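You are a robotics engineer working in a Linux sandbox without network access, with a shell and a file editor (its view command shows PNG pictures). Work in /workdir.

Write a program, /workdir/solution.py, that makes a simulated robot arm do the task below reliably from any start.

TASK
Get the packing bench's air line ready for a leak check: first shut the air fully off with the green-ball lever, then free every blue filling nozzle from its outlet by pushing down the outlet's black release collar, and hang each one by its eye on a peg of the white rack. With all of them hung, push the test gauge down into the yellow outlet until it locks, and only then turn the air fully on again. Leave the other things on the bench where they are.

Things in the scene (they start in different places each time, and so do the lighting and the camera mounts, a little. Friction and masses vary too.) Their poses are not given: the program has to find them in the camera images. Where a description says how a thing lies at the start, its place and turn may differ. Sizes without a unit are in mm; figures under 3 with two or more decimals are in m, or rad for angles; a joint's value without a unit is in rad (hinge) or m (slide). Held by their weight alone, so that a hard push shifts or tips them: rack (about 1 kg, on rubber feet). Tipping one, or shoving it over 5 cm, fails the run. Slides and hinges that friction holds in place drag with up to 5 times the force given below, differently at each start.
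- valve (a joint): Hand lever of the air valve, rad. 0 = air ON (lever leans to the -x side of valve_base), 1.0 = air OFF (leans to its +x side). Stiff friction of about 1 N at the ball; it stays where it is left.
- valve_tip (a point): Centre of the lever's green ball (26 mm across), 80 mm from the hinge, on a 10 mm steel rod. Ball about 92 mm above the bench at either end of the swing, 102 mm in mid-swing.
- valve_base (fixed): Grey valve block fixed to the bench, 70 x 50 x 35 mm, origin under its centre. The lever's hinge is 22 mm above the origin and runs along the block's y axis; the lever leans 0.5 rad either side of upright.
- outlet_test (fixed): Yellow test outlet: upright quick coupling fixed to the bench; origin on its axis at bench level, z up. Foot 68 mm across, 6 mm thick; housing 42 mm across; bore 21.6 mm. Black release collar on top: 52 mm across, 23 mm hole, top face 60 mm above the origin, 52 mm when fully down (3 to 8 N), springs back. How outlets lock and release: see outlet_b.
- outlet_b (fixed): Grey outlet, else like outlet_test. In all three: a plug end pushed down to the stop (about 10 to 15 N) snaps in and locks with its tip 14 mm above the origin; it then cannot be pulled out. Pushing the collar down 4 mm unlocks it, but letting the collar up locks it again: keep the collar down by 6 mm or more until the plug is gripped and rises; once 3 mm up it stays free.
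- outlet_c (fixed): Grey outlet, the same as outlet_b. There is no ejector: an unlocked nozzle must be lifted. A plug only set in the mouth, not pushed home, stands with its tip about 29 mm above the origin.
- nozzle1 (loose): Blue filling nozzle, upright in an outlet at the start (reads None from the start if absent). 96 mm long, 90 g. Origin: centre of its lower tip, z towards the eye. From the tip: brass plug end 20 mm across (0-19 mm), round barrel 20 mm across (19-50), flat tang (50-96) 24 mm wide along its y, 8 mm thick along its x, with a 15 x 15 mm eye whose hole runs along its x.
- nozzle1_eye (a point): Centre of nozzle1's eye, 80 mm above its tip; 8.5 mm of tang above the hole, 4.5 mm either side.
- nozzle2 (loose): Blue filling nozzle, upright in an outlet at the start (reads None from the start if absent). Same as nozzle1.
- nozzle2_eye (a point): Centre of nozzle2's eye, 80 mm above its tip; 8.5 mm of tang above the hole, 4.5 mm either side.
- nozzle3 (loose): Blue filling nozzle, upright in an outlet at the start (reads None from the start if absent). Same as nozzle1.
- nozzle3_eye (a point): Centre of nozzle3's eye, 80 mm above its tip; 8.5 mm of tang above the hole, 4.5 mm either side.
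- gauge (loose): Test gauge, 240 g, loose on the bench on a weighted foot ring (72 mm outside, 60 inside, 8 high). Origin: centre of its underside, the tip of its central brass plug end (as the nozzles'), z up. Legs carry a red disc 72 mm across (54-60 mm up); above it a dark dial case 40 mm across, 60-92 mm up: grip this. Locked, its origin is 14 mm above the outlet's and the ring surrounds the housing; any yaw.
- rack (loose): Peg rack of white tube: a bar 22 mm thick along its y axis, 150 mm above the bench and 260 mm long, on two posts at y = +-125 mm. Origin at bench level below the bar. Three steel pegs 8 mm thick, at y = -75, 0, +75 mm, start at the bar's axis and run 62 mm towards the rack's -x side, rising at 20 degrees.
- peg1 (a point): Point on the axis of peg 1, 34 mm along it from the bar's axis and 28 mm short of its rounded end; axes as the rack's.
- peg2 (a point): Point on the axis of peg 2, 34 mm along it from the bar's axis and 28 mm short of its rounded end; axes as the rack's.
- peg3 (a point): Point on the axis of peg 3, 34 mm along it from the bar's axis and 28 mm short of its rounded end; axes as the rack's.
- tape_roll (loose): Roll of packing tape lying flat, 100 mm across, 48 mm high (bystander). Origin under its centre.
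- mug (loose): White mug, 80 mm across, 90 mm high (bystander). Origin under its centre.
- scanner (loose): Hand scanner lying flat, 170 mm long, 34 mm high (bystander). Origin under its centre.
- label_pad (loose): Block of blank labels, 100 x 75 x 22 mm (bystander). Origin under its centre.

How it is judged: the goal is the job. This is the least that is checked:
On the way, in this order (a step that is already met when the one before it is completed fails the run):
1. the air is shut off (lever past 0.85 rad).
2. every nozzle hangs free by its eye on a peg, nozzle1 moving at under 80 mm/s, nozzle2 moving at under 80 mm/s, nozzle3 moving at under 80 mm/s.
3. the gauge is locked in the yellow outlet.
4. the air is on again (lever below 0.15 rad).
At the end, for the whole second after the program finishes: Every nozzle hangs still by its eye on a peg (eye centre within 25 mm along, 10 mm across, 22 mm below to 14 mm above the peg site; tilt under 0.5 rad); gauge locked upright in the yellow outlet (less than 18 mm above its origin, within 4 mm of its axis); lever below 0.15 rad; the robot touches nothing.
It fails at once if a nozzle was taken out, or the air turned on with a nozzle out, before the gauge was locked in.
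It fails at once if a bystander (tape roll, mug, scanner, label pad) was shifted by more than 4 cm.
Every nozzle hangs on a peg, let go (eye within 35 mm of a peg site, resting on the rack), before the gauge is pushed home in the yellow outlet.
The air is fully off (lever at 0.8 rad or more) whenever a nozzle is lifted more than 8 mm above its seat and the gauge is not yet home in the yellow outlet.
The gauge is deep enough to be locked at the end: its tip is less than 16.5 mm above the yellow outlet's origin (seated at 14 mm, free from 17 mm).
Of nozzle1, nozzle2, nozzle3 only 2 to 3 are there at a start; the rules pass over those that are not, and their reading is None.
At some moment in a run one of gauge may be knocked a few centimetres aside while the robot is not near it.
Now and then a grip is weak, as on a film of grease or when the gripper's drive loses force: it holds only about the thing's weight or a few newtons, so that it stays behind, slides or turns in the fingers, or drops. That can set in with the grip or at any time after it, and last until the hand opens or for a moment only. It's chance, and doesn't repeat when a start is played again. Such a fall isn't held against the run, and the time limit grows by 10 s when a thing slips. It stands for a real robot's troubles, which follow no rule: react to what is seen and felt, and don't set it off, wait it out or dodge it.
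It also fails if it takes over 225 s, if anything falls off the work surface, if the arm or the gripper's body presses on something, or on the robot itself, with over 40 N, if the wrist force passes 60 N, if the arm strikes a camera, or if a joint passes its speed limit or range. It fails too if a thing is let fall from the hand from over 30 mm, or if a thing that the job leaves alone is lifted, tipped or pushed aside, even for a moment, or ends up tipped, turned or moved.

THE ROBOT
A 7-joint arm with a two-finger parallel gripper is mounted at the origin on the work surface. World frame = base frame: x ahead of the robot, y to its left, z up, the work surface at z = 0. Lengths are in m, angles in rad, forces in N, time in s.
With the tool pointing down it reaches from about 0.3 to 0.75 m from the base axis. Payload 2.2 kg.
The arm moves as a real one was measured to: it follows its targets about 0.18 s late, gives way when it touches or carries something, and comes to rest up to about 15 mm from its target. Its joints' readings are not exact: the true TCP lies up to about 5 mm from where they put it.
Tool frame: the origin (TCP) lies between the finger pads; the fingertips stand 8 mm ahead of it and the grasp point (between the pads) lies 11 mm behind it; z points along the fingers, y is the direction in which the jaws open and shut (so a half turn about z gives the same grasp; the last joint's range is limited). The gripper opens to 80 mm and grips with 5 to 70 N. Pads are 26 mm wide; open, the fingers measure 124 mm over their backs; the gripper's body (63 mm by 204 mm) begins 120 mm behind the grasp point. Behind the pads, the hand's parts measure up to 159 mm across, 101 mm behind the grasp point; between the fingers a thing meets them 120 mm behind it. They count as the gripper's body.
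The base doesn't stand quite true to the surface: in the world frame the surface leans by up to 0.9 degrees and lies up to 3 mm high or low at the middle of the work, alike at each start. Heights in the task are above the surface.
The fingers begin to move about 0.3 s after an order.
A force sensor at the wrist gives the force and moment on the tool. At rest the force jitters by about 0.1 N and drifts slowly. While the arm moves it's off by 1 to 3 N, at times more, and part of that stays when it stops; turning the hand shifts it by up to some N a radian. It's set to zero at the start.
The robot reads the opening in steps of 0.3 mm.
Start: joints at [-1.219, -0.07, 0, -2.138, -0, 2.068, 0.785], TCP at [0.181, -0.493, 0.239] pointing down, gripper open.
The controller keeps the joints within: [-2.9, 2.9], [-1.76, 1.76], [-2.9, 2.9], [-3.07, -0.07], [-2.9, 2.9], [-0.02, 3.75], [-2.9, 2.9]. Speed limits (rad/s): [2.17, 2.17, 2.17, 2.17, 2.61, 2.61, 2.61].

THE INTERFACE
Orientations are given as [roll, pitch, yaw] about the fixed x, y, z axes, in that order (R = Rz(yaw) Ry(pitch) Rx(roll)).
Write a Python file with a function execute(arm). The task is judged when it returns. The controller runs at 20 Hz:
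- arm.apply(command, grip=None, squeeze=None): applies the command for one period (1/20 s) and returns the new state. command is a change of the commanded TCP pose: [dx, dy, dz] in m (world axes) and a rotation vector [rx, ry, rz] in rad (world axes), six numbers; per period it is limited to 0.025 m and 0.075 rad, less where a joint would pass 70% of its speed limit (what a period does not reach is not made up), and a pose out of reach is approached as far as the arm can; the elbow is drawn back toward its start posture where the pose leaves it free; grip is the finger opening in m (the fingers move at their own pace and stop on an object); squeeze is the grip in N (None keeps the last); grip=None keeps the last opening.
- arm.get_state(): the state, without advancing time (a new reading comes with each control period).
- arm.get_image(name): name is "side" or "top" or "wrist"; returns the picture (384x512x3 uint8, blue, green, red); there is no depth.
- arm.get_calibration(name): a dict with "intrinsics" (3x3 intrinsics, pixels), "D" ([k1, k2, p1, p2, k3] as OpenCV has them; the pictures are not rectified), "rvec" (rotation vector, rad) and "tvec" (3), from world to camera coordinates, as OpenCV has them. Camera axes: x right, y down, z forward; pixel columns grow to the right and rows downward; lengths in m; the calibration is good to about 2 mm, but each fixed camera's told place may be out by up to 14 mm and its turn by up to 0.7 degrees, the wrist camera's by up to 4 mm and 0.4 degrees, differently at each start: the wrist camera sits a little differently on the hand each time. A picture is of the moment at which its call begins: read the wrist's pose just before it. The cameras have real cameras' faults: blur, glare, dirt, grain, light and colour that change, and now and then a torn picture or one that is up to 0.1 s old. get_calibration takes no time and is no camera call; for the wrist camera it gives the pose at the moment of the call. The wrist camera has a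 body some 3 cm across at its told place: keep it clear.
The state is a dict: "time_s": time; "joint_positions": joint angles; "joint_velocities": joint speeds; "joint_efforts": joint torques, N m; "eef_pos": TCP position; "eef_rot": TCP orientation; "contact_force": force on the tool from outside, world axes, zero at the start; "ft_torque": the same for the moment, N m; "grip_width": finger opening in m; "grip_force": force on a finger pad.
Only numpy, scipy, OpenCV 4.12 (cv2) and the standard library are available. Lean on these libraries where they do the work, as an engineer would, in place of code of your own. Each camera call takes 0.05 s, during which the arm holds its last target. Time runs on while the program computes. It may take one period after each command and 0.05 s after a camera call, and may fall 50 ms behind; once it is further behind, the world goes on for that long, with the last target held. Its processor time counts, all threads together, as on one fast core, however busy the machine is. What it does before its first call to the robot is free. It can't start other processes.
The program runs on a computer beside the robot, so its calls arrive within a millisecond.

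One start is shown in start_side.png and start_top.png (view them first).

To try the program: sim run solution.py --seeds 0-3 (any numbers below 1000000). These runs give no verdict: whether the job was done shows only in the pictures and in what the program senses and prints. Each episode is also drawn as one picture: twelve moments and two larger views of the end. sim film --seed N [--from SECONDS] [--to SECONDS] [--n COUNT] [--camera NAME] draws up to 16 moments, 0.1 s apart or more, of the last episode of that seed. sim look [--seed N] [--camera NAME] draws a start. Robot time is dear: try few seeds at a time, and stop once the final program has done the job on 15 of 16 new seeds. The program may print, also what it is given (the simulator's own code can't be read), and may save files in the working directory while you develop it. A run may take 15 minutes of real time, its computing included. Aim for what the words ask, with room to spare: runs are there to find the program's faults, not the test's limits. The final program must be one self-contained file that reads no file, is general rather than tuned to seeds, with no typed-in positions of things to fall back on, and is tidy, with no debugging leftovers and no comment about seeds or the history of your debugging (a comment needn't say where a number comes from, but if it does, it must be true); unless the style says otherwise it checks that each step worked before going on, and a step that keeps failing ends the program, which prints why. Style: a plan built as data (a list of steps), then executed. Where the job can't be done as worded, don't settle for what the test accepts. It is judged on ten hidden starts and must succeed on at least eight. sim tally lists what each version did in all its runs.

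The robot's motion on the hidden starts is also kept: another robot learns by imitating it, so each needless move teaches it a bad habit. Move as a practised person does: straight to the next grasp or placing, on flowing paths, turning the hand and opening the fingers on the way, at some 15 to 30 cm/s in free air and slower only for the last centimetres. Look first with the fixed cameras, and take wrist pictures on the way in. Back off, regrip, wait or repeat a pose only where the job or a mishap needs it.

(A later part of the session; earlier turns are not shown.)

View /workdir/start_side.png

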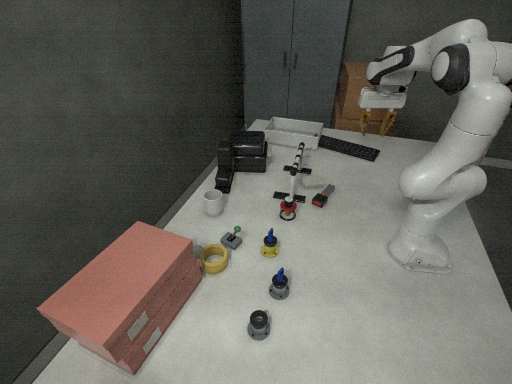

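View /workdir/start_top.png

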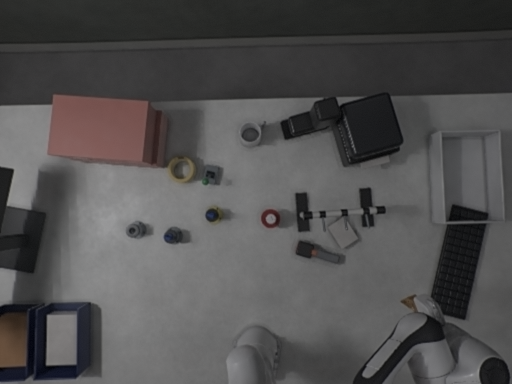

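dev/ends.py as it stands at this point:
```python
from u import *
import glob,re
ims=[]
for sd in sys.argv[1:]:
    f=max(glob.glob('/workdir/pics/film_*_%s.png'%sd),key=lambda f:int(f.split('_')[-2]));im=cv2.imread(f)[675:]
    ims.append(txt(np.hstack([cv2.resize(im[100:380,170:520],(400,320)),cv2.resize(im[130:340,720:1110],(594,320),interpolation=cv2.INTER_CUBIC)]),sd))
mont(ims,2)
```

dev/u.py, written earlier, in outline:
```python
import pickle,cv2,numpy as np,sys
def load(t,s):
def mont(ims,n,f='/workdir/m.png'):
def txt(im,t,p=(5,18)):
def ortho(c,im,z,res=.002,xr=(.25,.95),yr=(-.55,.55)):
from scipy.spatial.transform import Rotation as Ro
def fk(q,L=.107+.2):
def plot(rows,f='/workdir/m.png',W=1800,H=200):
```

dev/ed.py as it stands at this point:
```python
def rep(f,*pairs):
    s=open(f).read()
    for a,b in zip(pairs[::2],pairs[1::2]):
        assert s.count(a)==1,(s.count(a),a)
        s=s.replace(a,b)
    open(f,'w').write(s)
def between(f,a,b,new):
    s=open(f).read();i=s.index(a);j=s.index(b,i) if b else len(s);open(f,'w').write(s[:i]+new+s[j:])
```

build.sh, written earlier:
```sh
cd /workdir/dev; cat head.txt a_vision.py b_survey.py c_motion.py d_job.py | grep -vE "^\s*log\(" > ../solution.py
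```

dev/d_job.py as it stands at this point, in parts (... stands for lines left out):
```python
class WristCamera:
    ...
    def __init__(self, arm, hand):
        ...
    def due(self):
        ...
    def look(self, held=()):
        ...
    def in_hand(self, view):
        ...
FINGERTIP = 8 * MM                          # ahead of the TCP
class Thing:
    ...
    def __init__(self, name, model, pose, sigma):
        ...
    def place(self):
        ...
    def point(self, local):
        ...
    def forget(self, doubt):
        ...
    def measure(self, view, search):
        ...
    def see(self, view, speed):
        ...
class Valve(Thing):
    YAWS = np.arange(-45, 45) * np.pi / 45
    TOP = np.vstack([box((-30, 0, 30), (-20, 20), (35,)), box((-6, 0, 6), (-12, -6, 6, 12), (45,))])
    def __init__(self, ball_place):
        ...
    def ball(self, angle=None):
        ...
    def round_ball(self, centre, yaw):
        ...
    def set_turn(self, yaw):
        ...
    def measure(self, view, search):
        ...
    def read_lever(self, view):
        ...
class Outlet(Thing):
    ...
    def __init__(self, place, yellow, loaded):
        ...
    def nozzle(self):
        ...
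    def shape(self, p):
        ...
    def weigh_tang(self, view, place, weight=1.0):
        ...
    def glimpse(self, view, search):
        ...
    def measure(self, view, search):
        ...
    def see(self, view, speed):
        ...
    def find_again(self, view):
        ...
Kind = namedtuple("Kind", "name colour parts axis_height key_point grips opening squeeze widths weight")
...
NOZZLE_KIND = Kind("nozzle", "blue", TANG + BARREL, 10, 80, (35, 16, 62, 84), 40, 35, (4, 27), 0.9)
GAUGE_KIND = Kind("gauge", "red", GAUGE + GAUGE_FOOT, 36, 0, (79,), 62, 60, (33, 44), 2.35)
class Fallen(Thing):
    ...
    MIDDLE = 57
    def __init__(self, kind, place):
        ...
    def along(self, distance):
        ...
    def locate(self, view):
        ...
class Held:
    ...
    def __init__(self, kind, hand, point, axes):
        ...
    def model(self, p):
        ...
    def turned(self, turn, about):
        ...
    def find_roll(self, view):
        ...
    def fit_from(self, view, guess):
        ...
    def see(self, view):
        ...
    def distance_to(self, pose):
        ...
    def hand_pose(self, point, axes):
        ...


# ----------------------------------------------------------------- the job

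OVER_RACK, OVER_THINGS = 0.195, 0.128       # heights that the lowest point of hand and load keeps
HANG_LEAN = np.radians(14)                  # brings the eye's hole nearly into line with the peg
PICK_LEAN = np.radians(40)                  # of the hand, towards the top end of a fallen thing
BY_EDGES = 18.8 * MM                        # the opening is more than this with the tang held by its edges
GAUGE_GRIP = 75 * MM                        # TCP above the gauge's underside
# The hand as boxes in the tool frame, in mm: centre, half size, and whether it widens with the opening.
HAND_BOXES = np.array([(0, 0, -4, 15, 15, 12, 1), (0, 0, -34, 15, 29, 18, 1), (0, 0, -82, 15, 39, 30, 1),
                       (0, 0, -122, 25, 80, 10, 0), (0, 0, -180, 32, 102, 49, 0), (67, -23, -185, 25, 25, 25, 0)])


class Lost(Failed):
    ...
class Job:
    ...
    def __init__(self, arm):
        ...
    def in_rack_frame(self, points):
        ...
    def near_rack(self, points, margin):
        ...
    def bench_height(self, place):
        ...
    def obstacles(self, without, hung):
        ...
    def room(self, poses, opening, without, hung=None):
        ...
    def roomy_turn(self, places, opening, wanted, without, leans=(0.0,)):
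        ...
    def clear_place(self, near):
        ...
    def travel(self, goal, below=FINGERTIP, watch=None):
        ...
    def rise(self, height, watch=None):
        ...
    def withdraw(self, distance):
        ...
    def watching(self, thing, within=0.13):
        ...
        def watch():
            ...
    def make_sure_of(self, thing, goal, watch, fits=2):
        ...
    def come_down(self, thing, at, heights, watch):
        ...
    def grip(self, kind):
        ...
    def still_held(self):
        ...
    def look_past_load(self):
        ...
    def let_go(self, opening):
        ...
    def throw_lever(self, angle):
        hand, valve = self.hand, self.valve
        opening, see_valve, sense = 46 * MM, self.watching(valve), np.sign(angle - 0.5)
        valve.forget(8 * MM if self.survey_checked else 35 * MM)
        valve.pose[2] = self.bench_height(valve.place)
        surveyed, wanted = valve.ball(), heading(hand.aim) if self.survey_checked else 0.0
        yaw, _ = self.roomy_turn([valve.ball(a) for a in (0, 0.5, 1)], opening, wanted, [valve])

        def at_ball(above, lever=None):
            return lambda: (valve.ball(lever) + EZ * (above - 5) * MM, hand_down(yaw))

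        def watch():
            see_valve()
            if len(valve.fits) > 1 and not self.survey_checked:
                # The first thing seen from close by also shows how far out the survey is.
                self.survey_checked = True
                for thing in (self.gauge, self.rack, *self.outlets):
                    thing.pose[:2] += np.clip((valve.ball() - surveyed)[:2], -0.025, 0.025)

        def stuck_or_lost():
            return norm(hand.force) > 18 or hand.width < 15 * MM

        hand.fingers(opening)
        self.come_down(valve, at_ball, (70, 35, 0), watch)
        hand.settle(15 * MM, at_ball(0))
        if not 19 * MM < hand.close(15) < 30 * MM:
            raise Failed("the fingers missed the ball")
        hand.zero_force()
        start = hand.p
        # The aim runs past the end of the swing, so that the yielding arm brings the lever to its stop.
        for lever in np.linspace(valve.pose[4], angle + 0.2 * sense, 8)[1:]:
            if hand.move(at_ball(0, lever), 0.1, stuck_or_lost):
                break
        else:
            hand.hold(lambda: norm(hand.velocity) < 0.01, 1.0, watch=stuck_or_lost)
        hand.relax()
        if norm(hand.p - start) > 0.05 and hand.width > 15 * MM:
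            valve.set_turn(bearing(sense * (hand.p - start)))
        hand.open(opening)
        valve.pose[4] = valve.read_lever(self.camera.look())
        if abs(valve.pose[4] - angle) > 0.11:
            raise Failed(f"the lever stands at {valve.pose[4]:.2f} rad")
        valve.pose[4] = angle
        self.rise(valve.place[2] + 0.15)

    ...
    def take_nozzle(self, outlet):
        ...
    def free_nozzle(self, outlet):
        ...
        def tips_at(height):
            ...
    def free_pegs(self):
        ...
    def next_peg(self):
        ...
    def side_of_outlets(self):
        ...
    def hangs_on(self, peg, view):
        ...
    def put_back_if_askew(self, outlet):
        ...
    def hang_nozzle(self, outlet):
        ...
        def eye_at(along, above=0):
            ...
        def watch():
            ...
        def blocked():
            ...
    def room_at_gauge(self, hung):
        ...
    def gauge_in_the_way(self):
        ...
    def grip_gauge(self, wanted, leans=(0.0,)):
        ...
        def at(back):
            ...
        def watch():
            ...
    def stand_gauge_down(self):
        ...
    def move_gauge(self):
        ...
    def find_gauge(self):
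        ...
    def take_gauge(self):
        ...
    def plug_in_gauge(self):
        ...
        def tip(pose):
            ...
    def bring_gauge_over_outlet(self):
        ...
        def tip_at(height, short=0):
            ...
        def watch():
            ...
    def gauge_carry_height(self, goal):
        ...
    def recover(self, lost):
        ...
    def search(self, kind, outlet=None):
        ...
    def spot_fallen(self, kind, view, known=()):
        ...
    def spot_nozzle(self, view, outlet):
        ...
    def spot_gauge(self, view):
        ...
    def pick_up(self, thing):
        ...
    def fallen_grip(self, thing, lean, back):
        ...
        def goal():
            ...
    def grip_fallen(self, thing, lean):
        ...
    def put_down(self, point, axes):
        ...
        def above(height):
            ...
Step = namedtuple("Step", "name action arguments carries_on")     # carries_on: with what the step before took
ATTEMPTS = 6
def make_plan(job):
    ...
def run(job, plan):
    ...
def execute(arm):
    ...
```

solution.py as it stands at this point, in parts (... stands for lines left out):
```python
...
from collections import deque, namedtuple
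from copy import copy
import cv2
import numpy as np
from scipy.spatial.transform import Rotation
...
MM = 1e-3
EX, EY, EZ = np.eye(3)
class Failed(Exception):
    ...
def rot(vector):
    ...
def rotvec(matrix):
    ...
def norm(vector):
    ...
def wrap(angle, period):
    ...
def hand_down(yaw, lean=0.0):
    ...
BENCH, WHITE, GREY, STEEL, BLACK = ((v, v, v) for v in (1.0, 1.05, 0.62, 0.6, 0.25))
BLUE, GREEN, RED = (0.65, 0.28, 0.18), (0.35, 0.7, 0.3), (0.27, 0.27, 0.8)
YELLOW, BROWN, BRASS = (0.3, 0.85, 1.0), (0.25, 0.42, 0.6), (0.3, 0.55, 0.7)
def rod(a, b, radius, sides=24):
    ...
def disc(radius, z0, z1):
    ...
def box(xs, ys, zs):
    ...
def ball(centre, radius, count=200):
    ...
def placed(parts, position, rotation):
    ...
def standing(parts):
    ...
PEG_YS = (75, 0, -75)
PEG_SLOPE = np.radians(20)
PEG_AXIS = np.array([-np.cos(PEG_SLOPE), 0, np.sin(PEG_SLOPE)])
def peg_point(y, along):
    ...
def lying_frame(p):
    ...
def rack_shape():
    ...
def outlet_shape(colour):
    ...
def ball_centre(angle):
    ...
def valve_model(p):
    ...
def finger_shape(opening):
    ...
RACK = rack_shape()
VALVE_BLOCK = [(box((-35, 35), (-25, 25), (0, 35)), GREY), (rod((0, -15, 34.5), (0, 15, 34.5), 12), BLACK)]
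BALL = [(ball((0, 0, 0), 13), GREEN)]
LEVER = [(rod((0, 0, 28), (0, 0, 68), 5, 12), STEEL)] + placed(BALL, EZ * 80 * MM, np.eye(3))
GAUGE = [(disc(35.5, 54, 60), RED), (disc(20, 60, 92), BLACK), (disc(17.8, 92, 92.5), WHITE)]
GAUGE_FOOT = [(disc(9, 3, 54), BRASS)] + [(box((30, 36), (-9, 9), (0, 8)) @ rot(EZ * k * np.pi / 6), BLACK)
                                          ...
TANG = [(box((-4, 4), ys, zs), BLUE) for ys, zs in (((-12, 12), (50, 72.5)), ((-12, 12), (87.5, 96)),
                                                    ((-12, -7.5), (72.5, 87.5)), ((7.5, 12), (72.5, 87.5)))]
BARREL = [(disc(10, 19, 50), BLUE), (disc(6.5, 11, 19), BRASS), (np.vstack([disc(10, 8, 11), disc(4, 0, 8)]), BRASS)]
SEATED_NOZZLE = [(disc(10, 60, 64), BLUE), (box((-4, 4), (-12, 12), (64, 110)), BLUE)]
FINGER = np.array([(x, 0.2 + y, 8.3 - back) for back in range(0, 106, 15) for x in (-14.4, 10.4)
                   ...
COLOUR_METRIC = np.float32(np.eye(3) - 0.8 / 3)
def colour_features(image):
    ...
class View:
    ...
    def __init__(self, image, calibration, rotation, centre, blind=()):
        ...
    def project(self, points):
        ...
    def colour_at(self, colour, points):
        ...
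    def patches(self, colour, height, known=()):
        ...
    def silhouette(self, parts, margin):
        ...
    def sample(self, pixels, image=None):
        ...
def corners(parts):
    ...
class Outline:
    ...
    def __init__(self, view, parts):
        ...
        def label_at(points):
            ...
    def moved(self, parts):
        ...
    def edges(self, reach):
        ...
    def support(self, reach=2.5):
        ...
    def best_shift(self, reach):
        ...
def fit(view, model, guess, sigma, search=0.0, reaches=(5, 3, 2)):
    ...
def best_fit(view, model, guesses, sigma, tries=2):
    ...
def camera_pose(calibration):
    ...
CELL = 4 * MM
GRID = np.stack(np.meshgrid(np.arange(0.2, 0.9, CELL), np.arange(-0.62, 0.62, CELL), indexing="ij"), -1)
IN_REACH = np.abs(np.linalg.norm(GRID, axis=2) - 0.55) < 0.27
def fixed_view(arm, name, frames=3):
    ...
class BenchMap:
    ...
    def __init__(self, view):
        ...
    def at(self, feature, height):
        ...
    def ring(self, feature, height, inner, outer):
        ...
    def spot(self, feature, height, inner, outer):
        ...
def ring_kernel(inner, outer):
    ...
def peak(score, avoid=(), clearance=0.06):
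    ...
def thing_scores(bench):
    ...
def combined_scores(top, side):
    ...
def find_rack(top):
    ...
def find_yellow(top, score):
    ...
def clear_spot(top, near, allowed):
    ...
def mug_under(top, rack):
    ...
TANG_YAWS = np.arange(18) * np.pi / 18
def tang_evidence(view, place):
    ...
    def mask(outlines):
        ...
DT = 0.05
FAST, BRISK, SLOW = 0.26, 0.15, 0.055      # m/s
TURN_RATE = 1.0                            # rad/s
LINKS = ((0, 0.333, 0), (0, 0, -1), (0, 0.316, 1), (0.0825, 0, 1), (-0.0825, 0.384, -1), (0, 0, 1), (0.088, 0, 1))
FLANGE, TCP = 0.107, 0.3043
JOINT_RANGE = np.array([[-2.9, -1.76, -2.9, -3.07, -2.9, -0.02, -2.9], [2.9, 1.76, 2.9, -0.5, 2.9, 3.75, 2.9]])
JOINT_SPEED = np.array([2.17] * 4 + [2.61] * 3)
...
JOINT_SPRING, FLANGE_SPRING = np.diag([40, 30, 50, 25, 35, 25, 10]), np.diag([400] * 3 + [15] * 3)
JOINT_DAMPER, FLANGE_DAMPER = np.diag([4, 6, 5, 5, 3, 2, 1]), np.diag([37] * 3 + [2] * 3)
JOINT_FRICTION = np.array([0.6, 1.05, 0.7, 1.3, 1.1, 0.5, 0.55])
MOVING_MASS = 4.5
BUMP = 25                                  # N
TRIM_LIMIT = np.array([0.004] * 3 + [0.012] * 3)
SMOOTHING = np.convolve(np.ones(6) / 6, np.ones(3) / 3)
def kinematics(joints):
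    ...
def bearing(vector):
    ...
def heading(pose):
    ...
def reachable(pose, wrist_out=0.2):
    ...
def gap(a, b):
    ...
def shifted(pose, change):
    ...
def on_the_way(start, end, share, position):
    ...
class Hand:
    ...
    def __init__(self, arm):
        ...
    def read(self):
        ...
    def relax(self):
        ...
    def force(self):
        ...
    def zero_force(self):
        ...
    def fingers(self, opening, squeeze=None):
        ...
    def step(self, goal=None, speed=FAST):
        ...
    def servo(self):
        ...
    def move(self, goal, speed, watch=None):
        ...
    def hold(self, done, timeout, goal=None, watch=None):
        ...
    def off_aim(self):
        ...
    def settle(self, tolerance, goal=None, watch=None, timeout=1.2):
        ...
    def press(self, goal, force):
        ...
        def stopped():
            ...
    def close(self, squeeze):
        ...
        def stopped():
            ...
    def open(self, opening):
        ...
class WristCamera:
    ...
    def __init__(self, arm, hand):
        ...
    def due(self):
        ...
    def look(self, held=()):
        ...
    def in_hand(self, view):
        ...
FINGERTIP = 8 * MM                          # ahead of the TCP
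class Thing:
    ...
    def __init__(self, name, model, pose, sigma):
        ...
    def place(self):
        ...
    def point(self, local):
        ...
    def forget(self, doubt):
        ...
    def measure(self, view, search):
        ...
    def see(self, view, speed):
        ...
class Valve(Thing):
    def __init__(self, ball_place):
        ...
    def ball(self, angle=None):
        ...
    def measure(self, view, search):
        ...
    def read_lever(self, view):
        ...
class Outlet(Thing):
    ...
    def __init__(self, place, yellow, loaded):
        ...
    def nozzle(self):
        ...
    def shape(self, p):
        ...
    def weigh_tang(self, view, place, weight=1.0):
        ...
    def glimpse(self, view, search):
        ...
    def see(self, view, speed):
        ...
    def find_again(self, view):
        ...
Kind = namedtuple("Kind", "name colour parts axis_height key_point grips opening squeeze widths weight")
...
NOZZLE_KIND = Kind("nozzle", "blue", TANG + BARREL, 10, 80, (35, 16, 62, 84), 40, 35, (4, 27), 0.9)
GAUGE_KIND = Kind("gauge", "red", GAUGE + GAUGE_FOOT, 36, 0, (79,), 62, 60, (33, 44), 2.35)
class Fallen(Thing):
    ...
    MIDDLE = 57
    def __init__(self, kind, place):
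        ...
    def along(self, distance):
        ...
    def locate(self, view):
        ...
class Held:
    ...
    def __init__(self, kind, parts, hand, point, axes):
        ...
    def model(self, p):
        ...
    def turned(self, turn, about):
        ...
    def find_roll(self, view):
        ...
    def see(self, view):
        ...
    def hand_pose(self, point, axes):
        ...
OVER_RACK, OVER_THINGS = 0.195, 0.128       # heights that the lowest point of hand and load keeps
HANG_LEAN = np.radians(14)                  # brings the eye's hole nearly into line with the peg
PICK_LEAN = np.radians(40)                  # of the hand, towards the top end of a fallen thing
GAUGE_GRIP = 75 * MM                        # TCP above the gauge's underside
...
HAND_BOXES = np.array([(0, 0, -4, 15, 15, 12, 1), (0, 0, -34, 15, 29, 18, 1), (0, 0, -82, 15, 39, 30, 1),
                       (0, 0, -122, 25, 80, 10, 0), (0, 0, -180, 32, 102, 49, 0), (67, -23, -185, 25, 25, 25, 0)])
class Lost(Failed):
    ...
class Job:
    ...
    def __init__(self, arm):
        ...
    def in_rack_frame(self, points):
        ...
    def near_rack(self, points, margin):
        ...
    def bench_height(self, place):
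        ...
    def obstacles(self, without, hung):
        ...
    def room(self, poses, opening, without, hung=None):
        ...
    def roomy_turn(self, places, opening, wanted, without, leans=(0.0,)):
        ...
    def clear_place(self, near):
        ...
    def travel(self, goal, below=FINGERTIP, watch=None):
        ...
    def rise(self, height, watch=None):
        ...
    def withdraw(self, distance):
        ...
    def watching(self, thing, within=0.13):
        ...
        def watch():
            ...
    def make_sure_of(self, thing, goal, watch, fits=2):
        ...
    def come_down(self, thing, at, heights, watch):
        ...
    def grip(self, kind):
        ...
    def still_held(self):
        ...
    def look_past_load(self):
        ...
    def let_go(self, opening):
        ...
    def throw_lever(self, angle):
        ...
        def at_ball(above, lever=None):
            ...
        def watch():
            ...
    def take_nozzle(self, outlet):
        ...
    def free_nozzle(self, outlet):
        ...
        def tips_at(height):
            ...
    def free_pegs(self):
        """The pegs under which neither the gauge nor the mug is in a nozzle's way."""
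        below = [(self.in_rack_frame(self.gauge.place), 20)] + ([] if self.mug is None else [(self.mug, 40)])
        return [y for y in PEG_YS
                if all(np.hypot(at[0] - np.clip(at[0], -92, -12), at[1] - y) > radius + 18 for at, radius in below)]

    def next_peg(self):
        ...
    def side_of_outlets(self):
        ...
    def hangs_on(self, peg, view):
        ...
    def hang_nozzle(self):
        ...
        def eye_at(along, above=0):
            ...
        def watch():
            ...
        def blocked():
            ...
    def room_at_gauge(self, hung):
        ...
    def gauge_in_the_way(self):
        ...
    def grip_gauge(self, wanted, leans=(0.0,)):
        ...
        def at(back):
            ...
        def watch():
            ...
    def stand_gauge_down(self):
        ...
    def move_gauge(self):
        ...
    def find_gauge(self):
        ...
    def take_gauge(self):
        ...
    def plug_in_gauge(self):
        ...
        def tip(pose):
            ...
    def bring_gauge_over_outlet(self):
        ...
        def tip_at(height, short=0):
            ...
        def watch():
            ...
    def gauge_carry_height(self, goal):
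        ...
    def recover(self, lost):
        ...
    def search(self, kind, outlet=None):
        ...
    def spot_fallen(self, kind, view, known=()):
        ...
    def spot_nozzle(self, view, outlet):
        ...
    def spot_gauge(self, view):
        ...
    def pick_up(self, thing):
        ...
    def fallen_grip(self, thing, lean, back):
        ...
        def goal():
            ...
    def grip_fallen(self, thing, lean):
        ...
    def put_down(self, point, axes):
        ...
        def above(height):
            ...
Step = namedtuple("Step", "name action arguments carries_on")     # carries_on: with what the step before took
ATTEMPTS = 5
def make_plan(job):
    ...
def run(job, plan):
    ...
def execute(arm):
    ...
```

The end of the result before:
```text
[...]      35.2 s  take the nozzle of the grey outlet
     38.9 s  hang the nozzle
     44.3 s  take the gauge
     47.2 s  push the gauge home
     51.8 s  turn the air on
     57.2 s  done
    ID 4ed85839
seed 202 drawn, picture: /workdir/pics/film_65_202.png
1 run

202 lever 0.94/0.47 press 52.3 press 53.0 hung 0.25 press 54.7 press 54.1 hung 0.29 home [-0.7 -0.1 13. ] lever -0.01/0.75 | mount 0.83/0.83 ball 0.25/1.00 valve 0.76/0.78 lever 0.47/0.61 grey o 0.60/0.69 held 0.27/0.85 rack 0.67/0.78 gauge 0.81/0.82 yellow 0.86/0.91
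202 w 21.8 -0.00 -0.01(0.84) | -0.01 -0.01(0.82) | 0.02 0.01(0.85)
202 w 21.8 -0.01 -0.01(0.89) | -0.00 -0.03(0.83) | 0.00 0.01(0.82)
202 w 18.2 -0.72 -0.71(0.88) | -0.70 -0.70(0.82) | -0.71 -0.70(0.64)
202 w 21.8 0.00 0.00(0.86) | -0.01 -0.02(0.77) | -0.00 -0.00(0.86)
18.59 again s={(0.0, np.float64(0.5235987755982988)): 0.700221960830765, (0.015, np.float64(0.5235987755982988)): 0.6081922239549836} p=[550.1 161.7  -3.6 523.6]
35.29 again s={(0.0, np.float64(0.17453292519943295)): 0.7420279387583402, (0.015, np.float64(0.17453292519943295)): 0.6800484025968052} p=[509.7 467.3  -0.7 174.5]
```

```bash
cd /workdir/dev; sed -i 's/^BY_EDGES = 18.8 \* MM /BY_EDGES = 19 * MM   /' d_job.py; bash build.sh; cd ..; awk 'length>120{print FNR}' solution.py; md5sum solution.py; sim run solution.py --seeds 300-303 | grep -v "  take the\|  hang the nozzle$\|drawn"; cd dev; python3 ends.py 300 301 302 303
```

View /workdir/m.png

```text
10c528433e1ed33fa659aa1525a92763  solution.py
seed 300: ran (44.38 s, 0.08 s of it while the program computed)
  peaks (forces smoothed over 0.04 s; joint_speed as a share of its limit): {'wrist_N': 23.5, 'joint_speed': 0.54}
  printed:
      0.0 s  shut the air off
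     11.9 s    failed: the nozzle slipped out of the fingers
     33.8 s  push the gauge home
     38.3 s  turn the air on
     43.1 s  done
seed 301: ran (37.98 s, 0.08 s of it while the program computed)
  peaks (forces smoothed over 0.04 s; joint_speed as a share of its limit): {'wrist_N': 20.93, 'joint_speed': 0.4}
  printed:
      0.0 s  shut the air off
     27.3 s  push the gauge home
     31.8 s  turn the air on
     36.7 s  done
seed 302: ran (50.12 s, 0.17 s of it while the program computed)
  peaks (forces smoothed over 0.04 s; joint_speed as a share of its limit): {'wrist_N': 22.96, 'joint_speed': 0.38}
  printed:
      0.0 s  shut the air off
     40.3 s  push the gauge home
     44.5 s  turn the air on
     48.8 s  done
seed 303: ran (39.76 s, 0.06 s of it while the program computed)
  peaks (forces smoothed over 0.04 s; joint_speed as a share of its limit): {'wrist_N': 22.67, 'joint_speed': 0.52}
  printed:
      0.0 s  shut the air off
     27.7 s  push the gauge home
     32.3 s  turn the air on
     38.5 s  done
4 run
```

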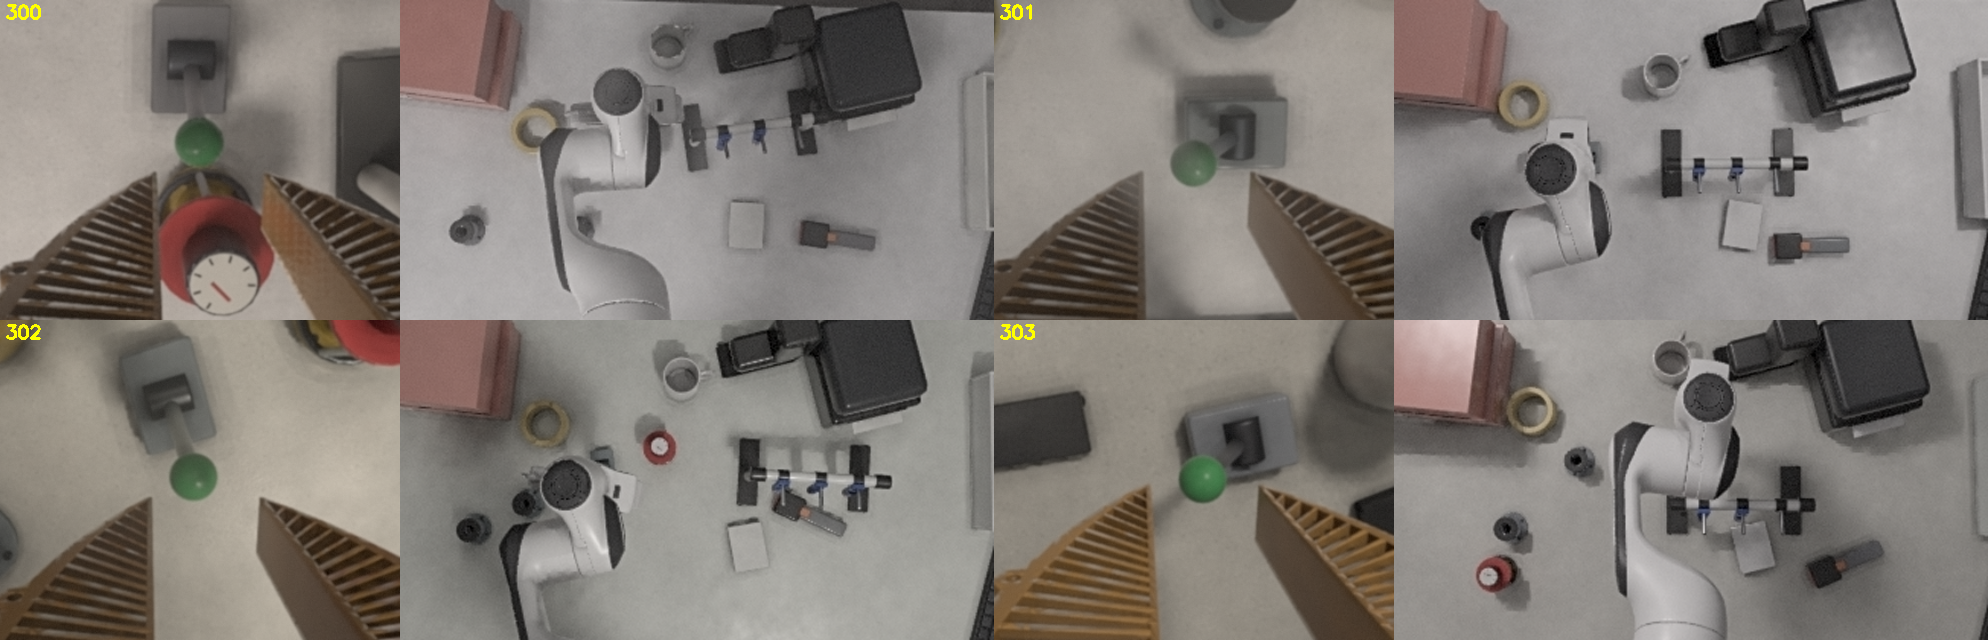

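```bash
cd /workdir; cat > dev/cmp.py <<'E'
from u import *
import subprocess,re
rows=[]
for sd in sys.argv[1:]:
    r=[]
    for cam in ('top','side'):
        o=subprocess.run(['sim','film','--seed',sd,'--n','2','--camera',cam],capture_output=True,text=True,cwd='/workdir').stdout
        im=cv2.imread(re.search(r'/workdir\S+png',o)[0]);h=im.shape[0];w=h*4//3
        for k in (0,1):
            t=im[:,k*w:(k+1)*w];y0,y1,x0,x1=(.26,.76,.2,.8) if cam=='top' else (.35,.87,.3,.82)
            r.append(cv2.resize(t[int(y0*h):int(y1*h),int(x0*w):int(x1*w)],(480 if cam=='top' else 400,300),interpolation=cv2.INTER_CUBIC))
    rows.append(txt(np.hstack(r),sd))
mont(rows,1)
E
cd dev; python3 cmp.py 300 301 302 303
```

View /workdir/m.png

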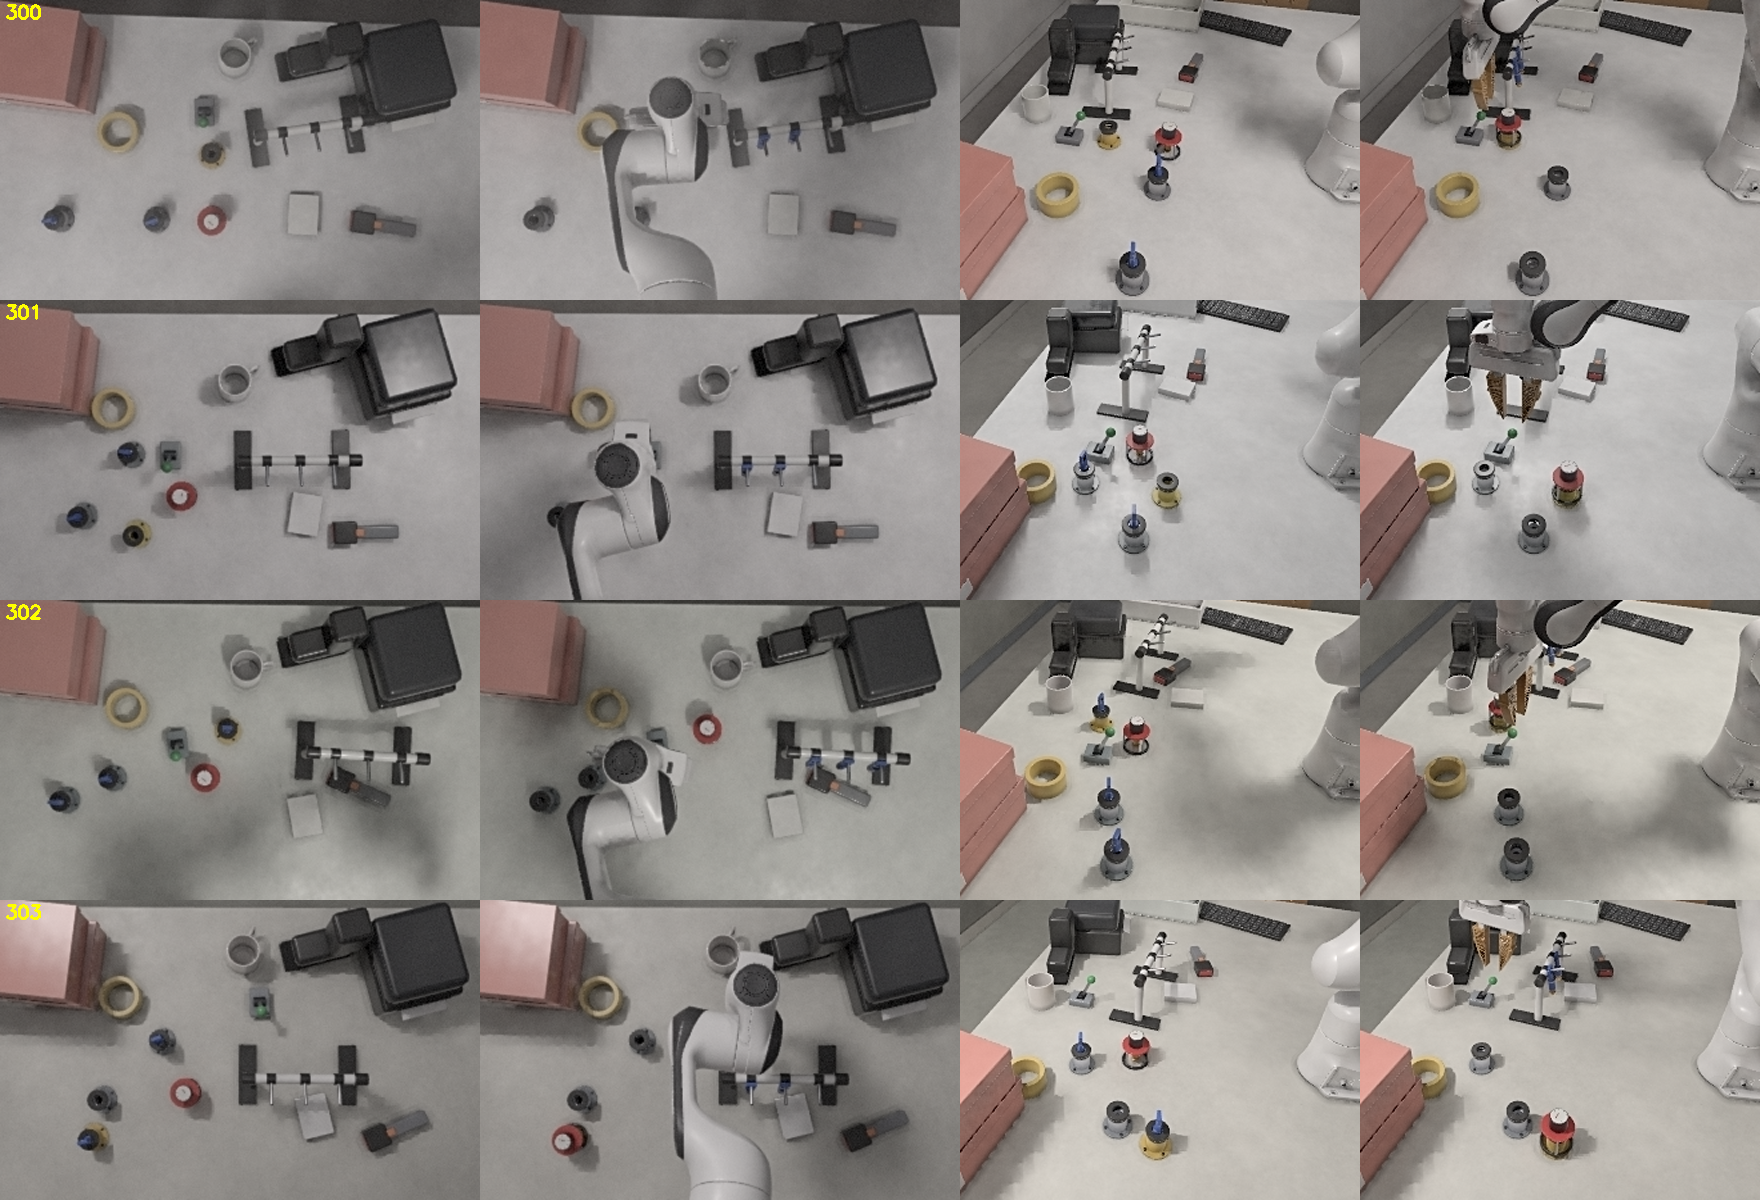

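```bash
cd /workdir/dev; python3 - <<'E'
from ed import *
f='d_job.py'
rep(f,'''        surveyed, wanted = valve.ball(), heading(hand.aim) if self.survey_checked else 0.0
        yaw, _ = self.roomy_turn([valve.ball(a) for a in (0, 0.5, 1)], opening, wanted, [valve])
''','''        surveyed = valve.ball()
        # With the jaws across the swing, the fingers stay over the block and clear of what stands round it.
        yaw, _ = self.roomy_turn([valve.ball(a) for a in (0, 0.5, 1)], opening, wrap(valve.pose[3], np.pi), [valve])
''','sense = 46 * MM','sense = 42 * MM',
'''        """The pegs under which neither the gauge nor the mug is in a nozzle's way."""
        below = [(self.in_rack_frame(self.gauge.place), 20)] + ([] if self.mug is None else [(self.mug, 40)])
''','''        """The pegs under which neither the gauge, the lever nor the mug is in a nozzle's way."""
        below = [(self.in_rack_frame(self.gauge.place), 20), (self.in_rack_frame(self.valve.ball(1)), 13)]
        below += [] if self.mug is None else [(self.mug, 40)]
''')
E
bash build.sh; cd ..; awk 'length>120{print FNR}' solution.py; md5sum solution.py; cat > dev/fin.sh <<'E'
cd /workdir; sim run solution.py --seeds $1-$2 | tee -a dev/final.log | grep -v "  take the\|  hang the nozzle$\|drawn\|printed\|0.0 s  shut"; cd dev; python3 cmp.py $(seq $1 $2)
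E
bash dev/fin.sh 400 403
```

View /workdir/m.png

```text
e0953e02cacc79d1d79231b7755d9875  solution.py
seed 400: ran (39.71 s, 0.11 s of it while the program computed)
  peaks (forces smoothed over 0.04 s; joint_speed as a share of its limit): {'wrist_N': 21.73, 'joint_speed': 0.42}
     28.3 s  push the gauge home
     33.5 s  turn the air on
     38.4 s  done
seed 401: ran (40.46 s, 0.11 s of it while the program computed)
  peaks (forces smoothed over 0.04 s; joint_speed as a share of its limit): {'wrist_N': 22.79, 'joint_speed': 0.5}
     28.6 s  push the gauge home
     33.1 s  turn the air on
     39.2 s  done
seed 402: ran (41.04 s, 0.24 s of it while the program computed)
  peaks (forces smoothed over 0.04 s; joint_speed as a share of its limit): {'wrist_N': 20.15, 'joint_speed': 0.56}
     29.6 s  push the gauge home
     34.2 s  turn the air on
     39.7 s  done
seed 403: ran (52.96 s, 0.11 s of it while the program computed)
  peaks (forces smoothed over 0.04 s; joint_speed as a share of its limit): {'wrist_N': 22.81, 'joint_speed': 0.39}
     41.3 s  push the gauge home
     46.6 s  turn the air on
     51.7 s  done
4 run
```

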